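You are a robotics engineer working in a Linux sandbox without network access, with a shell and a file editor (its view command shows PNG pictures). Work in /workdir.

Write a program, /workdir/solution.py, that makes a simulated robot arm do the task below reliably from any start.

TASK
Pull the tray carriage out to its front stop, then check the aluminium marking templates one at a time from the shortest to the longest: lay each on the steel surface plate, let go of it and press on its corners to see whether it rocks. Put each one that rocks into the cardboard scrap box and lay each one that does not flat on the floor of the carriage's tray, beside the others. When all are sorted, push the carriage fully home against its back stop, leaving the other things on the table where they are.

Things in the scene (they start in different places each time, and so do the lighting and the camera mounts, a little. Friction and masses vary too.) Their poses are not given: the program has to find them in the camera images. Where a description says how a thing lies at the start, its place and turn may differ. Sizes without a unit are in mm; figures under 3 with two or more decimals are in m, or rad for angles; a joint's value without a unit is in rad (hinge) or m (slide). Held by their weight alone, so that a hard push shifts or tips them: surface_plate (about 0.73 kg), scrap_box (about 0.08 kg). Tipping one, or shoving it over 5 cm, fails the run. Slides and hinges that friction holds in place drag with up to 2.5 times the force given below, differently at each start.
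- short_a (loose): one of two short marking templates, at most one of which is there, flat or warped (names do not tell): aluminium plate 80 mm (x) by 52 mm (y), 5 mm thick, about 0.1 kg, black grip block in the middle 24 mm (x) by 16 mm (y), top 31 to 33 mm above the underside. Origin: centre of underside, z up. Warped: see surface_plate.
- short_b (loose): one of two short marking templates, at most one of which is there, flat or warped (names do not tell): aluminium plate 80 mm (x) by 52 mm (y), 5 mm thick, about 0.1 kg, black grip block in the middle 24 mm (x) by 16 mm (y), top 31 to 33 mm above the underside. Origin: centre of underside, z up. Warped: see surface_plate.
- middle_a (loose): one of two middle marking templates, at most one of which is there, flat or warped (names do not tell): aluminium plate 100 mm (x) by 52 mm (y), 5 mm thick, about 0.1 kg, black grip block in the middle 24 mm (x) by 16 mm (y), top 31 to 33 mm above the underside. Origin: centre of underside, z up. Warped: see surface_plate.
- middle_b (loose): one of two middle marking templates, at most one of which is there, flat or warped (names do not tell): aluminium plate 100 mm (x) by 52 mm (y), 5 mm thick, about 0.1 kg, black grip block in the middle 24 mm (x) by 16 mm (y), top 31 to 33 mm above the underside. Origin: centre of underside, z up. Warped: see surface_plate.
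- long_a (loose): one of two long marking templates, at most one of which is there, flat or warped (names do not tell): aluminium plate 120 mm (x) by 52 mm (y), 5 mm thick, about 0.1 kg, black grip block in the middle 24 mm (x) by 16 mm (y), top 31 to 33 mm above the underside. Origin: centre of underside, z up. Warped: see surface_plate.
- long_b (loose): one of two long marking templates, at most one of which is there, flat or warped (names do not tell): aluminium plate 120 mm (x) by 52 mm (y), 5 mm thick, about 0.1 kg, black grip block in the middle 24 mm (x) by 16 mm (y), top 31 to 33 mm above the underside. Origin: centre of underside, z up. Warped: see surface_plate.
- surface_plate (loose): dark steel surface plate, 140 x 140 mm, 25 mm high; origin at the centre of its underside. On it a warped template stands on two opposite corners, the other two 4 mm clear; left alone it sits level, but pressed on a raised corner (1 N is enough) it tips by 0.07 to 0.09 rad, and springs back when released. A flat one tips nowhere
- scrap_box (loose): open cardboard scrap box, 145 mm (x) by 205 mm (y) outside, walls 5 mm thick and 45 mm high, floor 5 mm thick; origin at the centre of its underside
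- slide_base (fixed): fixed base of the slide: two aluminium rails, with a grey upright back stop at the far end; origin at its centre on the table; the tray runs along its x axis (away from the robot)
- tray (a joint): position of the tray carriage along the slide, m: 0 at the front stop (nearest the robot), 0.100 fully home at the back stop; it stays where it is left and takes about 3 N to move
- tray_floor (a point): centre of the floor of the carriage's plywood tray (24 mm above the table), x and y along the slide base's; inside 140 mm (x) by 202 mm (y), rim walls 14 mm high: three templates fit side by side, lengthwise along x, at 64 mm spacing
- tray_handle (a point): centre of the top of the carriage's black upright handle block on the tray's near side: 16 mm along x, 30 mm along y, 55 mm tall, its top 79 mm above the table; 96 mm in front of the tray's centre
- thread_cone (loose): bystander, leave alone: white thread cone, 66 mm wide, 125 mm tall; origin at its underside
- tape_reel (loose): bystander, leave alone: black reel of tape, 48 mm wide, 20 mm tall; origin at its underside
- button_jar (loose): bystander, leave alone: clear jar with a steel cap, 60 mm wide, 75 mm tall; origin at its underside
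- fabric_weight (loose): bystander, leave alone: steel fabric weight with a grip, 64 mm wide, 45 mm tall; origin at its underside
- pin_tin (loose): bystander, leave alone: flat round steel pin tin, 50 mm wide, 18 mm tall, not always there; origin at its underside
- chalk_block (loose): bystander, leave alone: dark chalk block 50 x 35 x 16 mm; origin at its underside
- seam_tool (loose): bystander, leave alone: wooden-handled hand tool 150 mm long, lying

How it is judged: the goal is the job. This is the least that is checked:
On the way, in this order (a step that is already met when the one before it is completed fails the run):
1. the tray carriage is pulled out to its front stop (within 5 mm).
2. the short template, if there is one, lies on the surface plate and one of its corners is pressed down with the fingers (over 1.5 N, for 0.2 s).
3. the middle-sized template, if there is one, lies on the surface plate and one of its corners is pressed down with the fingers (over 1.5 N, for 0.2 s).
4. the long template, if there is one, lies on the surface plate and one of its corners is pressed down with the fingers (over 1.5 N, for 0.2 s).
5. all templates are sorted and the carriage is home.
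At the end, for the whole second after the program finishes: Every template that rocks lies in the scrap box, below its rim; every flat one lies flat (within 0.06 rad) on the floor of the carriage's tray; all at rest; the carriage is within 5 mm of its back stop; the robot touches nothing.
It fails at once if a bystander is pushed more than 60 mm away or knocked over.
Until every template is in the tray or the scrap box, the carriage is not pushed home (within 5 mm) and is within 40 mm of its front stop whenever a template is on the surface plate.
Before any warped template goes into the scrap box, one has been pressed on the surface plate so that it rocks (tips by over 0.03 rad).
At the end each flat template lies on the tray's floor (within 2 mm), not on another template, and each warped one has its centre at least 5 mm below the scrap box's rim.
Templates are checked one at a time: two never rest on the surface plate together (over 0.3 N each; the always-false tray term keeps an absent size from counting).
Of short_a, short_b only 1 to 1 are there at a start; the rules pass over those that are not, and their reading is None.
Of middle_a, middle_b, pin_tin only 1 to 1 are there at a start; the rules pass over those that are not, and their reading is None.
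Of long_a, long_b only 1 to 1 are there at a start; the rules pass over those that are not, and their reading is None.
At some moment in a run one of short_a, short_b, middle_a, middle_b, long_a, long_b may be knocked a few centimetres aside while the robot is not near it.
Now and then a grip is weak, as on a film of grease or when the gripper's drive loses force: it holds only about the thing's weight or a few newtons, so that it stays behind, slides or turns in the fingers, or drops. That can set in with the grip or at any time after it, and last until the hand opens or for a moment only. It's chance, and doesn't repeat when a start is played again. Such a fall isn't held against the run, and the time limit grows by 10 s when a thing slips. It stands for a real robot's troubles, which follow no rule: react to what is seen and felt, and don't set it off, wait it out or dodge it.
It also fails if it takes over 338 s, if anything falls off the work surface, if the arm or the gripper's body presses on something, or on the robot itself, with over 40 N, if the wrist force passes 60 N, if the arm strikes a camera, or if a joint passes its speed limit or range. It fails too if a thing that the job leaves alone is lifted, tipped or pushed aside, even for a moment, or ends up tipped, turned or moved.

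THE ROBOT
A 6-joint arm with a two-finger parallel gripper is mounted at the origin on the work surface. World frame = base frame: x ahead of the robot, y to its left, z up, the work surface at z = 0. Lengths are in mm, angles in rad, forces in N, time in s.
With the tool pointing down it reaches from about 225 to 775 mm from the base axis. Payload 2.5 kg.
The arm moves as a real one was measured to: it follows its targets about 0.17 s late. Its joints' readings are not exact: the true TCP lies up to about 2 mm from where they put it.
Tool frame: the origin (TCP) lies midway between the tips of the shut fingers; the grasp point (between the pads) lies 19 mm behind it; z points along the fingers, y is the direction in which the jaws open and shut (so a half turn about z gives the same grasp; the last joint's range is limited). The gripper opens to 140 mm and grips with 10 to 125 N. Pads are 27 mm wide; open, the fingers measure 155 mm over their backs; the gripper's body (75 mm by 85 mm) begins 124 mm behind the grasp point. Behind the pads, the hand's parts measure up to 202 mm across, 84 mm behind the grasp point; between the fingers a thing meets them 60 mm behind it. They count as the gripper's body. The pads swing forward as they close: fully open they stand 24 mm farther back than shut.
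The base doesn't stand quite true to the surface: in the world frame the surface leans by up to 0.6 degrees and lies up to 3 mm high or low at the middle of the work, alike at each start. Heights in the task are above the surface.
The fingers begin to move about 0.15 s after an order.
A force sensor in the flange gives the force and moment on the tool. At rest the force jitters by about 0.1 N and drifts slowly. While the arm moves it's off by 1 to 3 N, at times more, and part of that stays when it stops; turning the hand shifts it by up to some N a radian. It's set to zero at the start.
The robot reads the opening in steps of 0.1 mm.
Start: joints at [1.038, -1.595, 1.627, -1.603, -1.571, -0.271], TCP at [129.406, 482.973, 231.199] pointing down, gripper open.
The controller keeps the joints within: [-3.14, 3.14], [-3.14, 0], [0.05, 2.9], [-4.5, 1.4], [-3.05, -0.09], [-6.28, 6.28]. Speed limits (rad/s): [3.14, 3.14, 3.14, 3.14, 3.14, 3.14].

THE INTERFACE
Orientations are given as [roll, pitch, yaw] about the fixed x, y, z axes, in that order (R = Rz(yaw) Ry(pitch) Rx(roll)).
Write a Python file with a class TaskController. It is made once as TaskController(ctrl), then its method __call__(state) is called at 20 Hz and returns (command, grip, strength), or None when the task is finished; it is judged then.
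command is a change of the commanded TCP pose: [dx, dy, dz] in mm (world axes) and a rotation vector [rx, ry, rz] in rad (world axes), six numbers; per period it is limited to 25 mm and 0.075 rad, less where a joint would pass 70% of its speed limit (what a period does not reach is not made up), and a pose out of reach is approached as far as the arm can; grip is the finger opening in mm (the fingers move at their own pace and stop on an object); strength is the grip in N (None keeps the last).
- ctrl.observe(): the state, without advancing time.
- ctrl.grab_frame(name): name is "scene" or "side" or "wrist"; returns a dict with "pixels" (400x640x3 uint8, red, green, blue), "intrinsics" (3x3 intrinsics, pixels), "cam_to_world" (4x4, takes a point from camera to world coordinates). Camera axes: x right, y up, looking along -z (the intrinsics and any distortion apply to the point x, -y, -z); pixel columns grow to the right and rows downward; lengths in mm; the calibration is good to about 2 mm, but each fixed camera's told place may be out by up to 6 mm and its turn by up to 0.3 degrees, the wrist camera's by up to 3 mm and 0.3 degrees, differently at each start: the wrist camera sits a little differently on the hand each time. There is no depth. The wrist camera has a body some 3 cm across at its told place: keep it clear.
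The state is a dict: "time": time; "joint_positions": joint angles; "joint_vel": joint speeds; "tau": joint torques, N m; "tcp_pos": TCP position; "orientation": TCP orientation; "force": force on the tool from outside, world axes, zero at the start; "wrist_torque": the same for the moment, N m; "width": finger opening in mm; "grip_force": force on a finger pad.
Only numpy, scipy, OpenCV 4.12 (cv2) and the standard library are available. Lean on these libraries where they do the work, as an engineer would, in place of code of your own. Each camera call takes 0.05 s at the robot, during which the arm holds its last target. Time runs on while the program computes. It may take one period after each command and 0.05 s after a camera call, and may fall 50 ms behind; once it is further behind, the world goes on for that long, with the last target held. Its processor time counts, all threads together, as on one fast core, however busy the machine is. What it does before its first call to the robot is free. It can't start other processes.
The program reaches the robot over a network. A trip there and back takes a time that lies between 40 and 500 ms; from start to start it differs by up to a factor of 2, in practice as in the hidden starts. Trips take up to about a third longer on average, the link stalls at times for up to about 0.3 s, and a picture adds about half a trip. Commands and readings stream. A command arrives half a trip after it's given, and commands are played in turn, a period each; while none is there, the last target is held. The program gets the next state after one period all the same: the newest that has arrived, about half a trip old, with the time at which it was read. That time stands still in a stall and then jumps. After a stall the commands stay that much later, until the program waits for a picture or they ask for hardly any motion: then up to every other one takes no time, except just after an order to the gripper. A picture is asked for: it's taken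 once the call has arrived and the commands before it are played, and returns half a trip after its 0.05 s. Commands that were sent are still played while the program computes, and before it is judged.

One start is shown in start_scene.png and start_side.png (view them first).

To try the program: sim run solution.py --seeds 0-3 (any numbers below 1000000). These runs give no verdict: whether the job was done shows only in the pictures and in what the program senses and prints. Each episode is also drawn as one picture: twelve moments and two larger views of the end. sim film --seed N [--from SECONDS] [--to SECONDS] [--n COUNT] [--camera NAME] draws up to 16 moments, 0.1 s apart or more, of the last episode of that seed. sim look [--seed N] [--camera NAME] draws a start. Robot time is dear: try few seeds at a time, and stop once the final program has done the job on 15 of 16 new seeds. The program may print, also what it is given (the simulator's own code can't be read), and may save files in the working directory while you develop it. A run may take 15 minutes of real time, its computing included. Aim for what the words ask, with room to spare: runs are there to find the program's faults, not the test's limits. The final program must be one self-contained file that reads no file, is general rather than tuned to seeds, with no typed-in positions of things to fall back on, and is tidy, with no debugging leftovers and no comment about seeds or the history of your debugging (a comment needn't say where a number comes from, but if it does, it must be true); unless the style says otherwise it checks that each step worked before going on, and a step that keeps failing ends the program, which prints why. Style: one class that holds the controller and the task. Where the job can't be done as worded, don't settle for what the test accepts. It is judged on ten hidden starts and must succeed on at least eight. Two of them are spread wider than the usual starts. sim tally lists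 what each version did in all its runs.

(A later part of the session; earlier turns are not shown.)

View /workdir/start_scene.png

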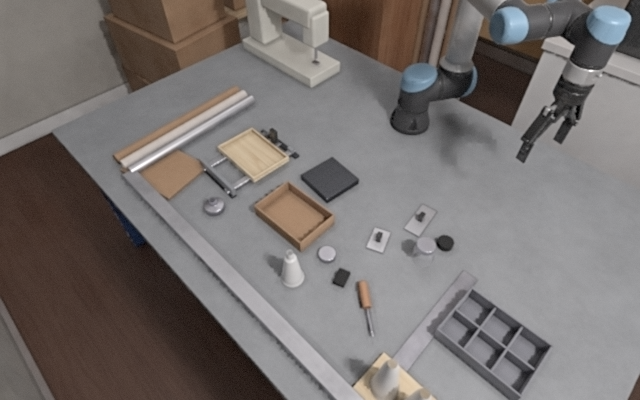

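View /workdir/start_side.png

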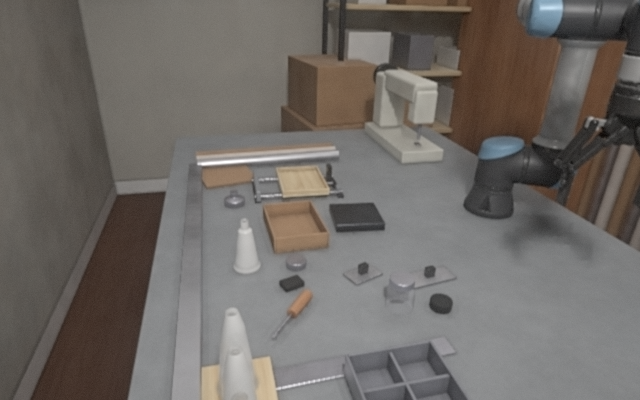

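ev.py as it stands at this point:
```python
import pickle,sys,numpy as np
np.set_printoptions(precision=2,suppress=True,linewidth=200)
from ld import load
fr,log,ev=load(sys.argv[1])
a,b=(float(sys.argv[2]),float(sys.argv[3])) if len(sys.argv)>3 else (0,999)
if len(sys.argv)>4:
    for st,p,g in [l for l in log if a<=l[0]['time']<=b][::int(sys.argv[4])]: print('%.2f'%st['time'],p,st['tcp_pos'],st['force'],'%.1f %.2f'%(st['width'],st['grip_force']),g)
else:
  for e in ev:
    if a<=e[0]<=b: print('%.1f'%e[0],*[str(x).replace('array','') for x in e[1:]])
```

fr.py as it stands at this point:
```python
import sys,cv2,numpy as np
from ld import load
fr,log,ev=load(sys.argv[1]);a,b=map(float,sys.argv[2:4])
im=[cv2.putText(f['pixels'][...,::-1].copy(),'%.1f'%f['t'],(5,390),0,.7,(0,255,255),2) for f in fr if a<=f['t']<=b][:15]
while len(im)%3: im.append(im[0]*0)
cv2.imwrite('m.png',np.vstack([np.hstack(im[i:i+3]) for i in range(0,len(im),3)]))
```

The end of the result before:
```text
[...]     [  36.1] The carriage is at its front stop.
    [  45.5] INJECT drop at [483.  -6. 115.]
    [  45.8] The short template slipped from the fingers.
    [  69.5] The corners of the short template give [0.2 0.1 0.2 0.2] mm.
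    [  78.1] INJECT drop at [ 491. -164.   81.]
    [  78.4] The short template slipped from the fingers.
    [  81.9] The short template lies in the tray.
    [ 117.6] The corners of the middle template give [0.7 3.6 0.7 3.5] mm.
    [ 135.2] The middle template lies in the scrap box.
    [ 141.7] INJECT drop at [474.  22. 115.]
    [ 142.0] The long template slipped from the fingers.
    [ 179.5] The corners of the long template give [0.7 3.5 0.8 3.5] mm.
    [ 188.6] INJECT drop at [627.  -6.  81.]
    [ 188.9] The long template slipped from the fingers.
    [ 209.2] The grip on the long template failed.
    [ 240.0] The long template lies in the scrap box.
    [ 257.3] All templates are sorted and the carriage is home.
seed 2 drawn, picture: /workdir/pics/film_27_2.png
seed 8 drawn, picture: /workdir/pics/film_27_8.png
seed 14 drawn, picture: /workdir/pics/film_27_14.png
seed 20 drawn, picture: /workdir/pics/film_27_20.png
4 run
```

```bash
cd /workdir; python3 ev.py 113470 51 120 | grep -v ' 3 20.0' | cut -c1-260; python3 fr.py 113470 51 120; cp m.png m2.png; python3 ev.py 112770 188 240 | cut -c1-200;  python3 fr.py 112770 188 241
```

View /workdir/m2.png

View /workdir/m.png

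```text
53.2 fit (140, 140) 1 0.5 [493.16 -10.09  26.44   0.     0.     0.08] [493.24 -10.36  26.06  -0.     0.     0.08] 0.75 
54.5 find block [(120, 0.08, ([507.57,  60.51,  -0.31])), (80, 0.07, ([457.57, 108.51,   0.21]))]
55.9 find block [(80, 0.34, ([461.25, 124.2 ,   0.21])), (80, 0.08, ([549.25,  34.2 ,   1.31])), (80, 0.07, ([433.25, 100.2 ,   1.2 ])), (80, 0.06, ([477.25,  60.2 ,  -0.52])), (80, 0.05, ([431.25,  28.2 ,   0.79])), (80, 0.04, ([559.25, -29.8 ,  -0.99]))]
55.9 find block [(80, 0.08, ([451.25,  94.2 ,   1.31])), (80, 0.08, ([469.25, 152.2 ,   0.58])), (80, 0.06, ([539.25,  20.2 ,   1.36])), (80, 0.05, ([425.25,  34.2 ,  -0.99])), (80, 0.05, ([477.25,  62.2 ,  -0.52])), (80, 0.04, ([549.25, -39.8 ,   0.84]))]
57.4 find block [(80, 0.21, ([462.86, 135.81,  -0.94]))]
57.4 find block [(80, 0.26, ([457.54, 118.49,   0.26]))]
57.4 find block [(80, 0.24, ([471.54, 146.49,   0.89])), (80, 0.06, ([449.54,  92.49,   1.41]))]
64.0 fit (80, 52) 1 0.5 [460.72 116.05  15.08   0.6    0.37   0.41] [462.08 122.99  15.08   0.6    0.37  -0.11] 0.27 
66.1 find block [(80, 0.28, ([462.33, 125.66,   0.16]))]
67.6 find block [(80, 0.27, ([462.01, 129.34,   0.16])), (80, 0.07, ([448.01,  91.34,   1.36])), (80, 0.07, ([538.01,  41.34,   1.41])), (80, 0.04, ([418.01,  -2.66,   0.89])), (80, 0.03, ([452.01,  35.34,  -0.31])), (80, 0.03, ([478.01,  61.34,  -0.58]))]
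67.6 find block [(80, 0.19, ([470.01, 149.34,   0.79])), (80, 0.07, ([446.01, 115.34,   1.31])), (80, 0.06, ([514.01,  41.34,   0.1 ])), (80, 0.06, ([426.01,  21.34,   1.05])), (80, 0.05, ([460.01,  41.34,  -0.21])), (80, 0.02, ([578.01, 199.34,  -0.16]))]
69.1 find block [(100, 0.23, ([475.62, 126.95,   0.37]))]
69.1 find block [(80, 0.25, ([458.31, 117.63,   0.26]))]
69.1 find block [(80, 0.2, ([462.31, 125.63,   0.1 ]))]
84.2 find block [(80, 0.3, ([721.29, 301.29,   1.47])), (80, 0.2, ([399.29, 375.29,   1.36])), (80, 0.16, ([665.29, 183.29,  -0.16])), (80, 0.11, ([ 423.29, -194.71,    1.05])), (80, 0.1, ([ 563.29, -336.71,    0.89])), (80, 0.08, ([627.29, 571.29,   0.73]))]
84.2 find block [(80, 0.38, ([531.29, 605.29,  -0.05])), (80, 0.27, ([719.29, 313.29,  -1.57])), (80, 0.24, ([ 755.29, -212.71,    1.1 ])), (80, 0.22, ([669.29, 177.29,  -0.26])), (80, 0.22, ([395.29, 363.29,   1.47])), (80, 0.13, ([615.29, 589.29,  -0.47]))]
87.2 find block [(120, 0.2, ([550.9 , 618.9 ,  -0.99])), (80, 0.15, ([512.9 , 594.9 ,  -0.21])), (100, 0.0, ([538.9 , 560.9 ,  -0.99]))]
87.2 find block [(80, 0.29, ([521.59, 595.59,   0.  ]))]
87.2 find block [(80, 0.15, ([509.59, 595.59,  -0.21])), (80, 0.03, ([541.59, 563.59,  -0.99])), (80, 0.01, ([531.59, 627.59,  -0.58]))]
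92.6 fit (80, 52) 1 0.5 [523.55 597.69  42.31   0.02   0.11  -0.01] [521.57 598.56  42.31   0.02   0.11  -0.01] 0.78 
94.2 creep 1 False 3.7 9.8 [524.34 597.58  49.47]
100.9 find block [(80, 0.21, ([507.16, 599.3 ,  -0.16])), (120, 0.19, ([553.16, 621.3 ,  -1.05]))]
102.4 find block [(80, 0.35, ([524.84, 608.98,  -0.16])), (80, 0.21, ([592.84, 616.98,   0.31])), (80, 0.12, ([534.84, 698.98,  -0.73])), (80, 0.12, ([636.84, 676.98,  -1.05])), (80, 0.09, ([484.84, 700.98,  -0.79])), (80, 0.09, ([642.84, 600.98,  -1.05]))]
102.4 find block [(80, 0.23, ([590.84, 688.98,   0.31])), (80, 0.22, ([592.84, 616.98,   0.47])), (80, 0.16, ([532.84, 676.98,   0.79])), (80, 0.15, ([514.84, 536.98,   0.21])), (80, 0.14, ([506.84, 598.98,  -0.21])), (80, 0.1, ([540.84, 622.98,  -0.79]))]
103.9 find block [(80, 0.28, ([522.45, 596.59,   0.  ])), (120, 0.16, ([558.45, 616.59,  -1.15]))]
103.9 find block [(80, 0.31, ([525.13, 611.28,  -0.16])), (80, 0.0, ([569.13, 585.28,  -0.89])), (80, 0.0, ([569.13, 633.28,   0.89]))]
103.9 find block [(80, 0.17, ([529.13, 603.28,  -0.37])), (80, 0.0, ([539.13, 559.28,  -1.15])), (80, 0.0, ([567.13, 635.28,   0.84]))]
190.9 fit (145, 205) 1 0.5 [694.76  10.33  46.87   0.     0.     0.06] [694.78  10.25  46.56  -0.     0.     0.06] 0.93 
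192.2 find block [(100, 0.56, ([658.04,   4.55,   0.  ])), (120, 0.11, ([620.04, -27.45,  -1.52]))]
193.7 find block [(120, 0.62, ([702.04, -49.45,   0.1 ])), (120, 0.16, ([692.04,   4.55,   0.  ])), (120, 0.16, ([652.04, -23.45,  -1.41])), (120, 0.1, ([740.04, -81.45,   1.52])), (120, 0.09, ([684.0
193.7 find block [(120, 0.64, ([708.04, -47.45,   0.1 ])), (120, 0.31, ([686.04,   4.55,   0.  ])), (120, 0.27, ([682.04, -73.45,   0.26])), (120, 0.18, ([682.04,  90.55,   0.05])), (120, 0.11, ([650.
195.2 find block [(80, 0.39, ([671.65,   4.16,   0.  ]))]
195.2 find block [(120, 0.27, ([658.65,   1.16,   0.1 ])), (120, 0.08, ([704.65,  -0.84,   0.21]))]
195.2 find block [(120, 0.29, ([682.65,   3.16,   0.  ])), (120, 0.08, ([656.65, -24.84,  -1.47]))]
197.8 fit (120, 52) 3 20.0 [682.65   3.16  13.87   0.     0.     0.  ] [681.14   2.87  25.27   0.     0.45  -0.02] 0.7 
197.8 fit (120, 52) 3 20.0 [682.65   3.16  13.87   0.35   0.     0.  ] [681.11   2.91  25.33   0.     0.45  -0.02] 0.71 
197.8 fit (120, 52) 3 20.0 [682.65   3.16  13.87  -0.35   0.     0.  ] [681.11   2.91  25.4    0.01   0.45  -0.02] 0.71 
197.8 fit (120, 52) 3 20.0 [682.65   3.16  13.87   0.     0.3    0.  ] [681.2    2.88  25.38   0.     0.45  -0.02] 0.71 
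197.8 fit (120, 52) 3 20.0 [682.65   3.16  13.87   0.    -0.3    0.  ] [685.4    3.    24.17  -0.     0.43  -0.01] 0.69 
197.8 fit (120, 52) 3 20.0 [682.65   3.16  33.87   0.     0.     0.  ] [681.5    3.2   26.19   0.02   0.43  -0.01] 0.59 
197.8 fit (120, 52) 3 20.0 [682.65   3.16  33.87   0.35   0.     0.  ] [681.18   2.85  25.49   0.01   0.44  -0.02] 0.72 
197.8 fit (120, 52) 3 20.0 [682.65   3.16  33.87  -0.35   0.     0.  ] [681.07   2.92  25.31   0.     0.45  -0.02] 0.72 
197.8 fit (120, 52) 3 20.0 [682.65   3.16  33.87   0.     0.3    0.  ] [681.03   2.89  25.32   0.01   0.45  -0.02] 0.7 
197.8 fit (120, 52) 3 20.0 [682.65   3.16  33.87   0.    -0.3    0.  ] [682.14   3.22  25.46   0.04   0.38  -0.01] 0.62 
203.5 fit (120, 52) 1 0.5 [681.18   2.85  25.49   0.01   0.44  -0.02] [686.87   1.58  25.54   0.01   0.44   0.02] 0.8 
205.0 creep 1 False 3.7 9.69 [684.31   2.71  32.1 ]
214.4 find block [(120, 0.63, ([654.79,  14.46,   0.26]))]
214.4 fit (120, 52) 1 0.5 [654.79  14.46  25.49   0.     0.     0.26] [653.53  14.96  25.42   0.     0.     0.21] 0.74 
215.9 find block [(120, 0.83, ([688.79, -49.54,   0.05])), (120, 0.62, ([654.79,  14.46,   0.26])), (120, 0.2, ([648.79, -35.54,  -1.31])), (120, 0.2, ([700.79,   0.46,   0.16])), (120, 0.13, ([736.79
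215.9 find block [(120, 0.76, ([708.79, -45.54,   0.05])), (120, 0.52, ([656.79,  14.46,   0.26])), (120, 0.13, ([698.79,  90.46,   0.05])), (120, 0.11, ([636.79,  68.46,   1.15])), (120, 0.07, ([754.
217.5 find block [(120, 0.51, ([656.4 ,  12.07,   0.26]))]
217.5 fit (120, 52) 1 0.5 [656.4   12.07   9.87   0.     0.     0.26] [656.44  11.36   9.99  -0.     0.     0.31] 0.62 
217.5 find block [(120, 0.52, ([655.4 ,  11.07,   0.26]))]
217.5 find block [(120, 0.38, ([657.4 ,  13.07,   0.26]))]
220.2 fit (120, 52) 3 20.0 [655.4   11.07  13.87   0.     0.     0.26] [657.94  14.    38.08   0.08   0.36   0.25] 0.9 
220.2 fit (120, 52) 3 20.0 [655.4   11.07  13.87   0.35   0.     0.26] [657.84  14.01  37.62   0.11   0.36   0.25] 0.93 
220.2 fit (120, 52) 3 20.0 [655.4   11.07  13.87  -0.35   0.     0.26] [657.52  13.94  38.12   0.06   0.38   0.25] 0.85 
220.2 fit (120, 52) 3 20.0 [655.4   11.07  13.87   0.     0.3    0.26] [656.48  13.77  37.32   0.11   0.43   0.26] 0.98 
220.2 fit (120, 52) 3 20.0 [655.4   11.07  13.87   0.    -0.3    0.26] [654.98  10.76  15.88  -0.26  -0.25   0.33] 0.52 
220.2 fit (120, 52) 3 20.0 [655.4   11.07  33.87   0.     0.     0.26] [657.9   14.    38.06   0.08   0.36   0.25] 0.88 
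220.2 fit (120, 52) 3 20.0 [655.4   11.07  33.87   0.35   0.     0.26] [657.87  14.01  37.58   0.11   0.36   0.25] 0.92 
220.2 fit (120, 52) 3 20.0 [655.4   11.07  33.87  -0.35   0.     0.26] [657.86  13.97  38.15   0.08   0.36   0.25] 0.89 
220.2 fit (120, 52) 3 20.0 [655.4   11.07  33.87   0.     0.3    0.26] [656.51  13.76  37.23   0.11   0.43   0.26] 0.98 
220.2 fit (120, 52) 3 20.0 [655.4   11.07  33.87   0.    -0.3    0.26] [654.67  12.15  28.45  -0.04  -0.14   0.32] 0.42 
225.7 fit (120, 52) 1 0.5 [656.48  13.77  37.32   0.11   0.43   0.26] [655.73  13.52  37.43   0.11   0.43   0.26] 1.0 
227.3 creep 1 False 3.3 9.67 [659.62  13.8   43.94]
233.5 creep 4 False 2.1 20.05 [694.68  10.25  23.82]
235.7 creep 0.7 True 1.6 3.58 [694.79  10.23  19.29]
240.0 find block [(120, 0.93, ([694.39,  11.86,   0.05])), (120, 0.36, ([656.39, -28.14,  -1.52]))]
240.0 fit (120, 52) 1 0.5 [694.39  11.86  11.87   0.     0.     0.05] [693.7   11.41  11.71  -0.     0.     0.06] 1.0 
240.0 fit (120, 52) 1 0.5 [693.7   11.41  11.87  -0.     0.     0.06] [693.68  11.4   11.72  -0.     0.     0.06] 1.0
```

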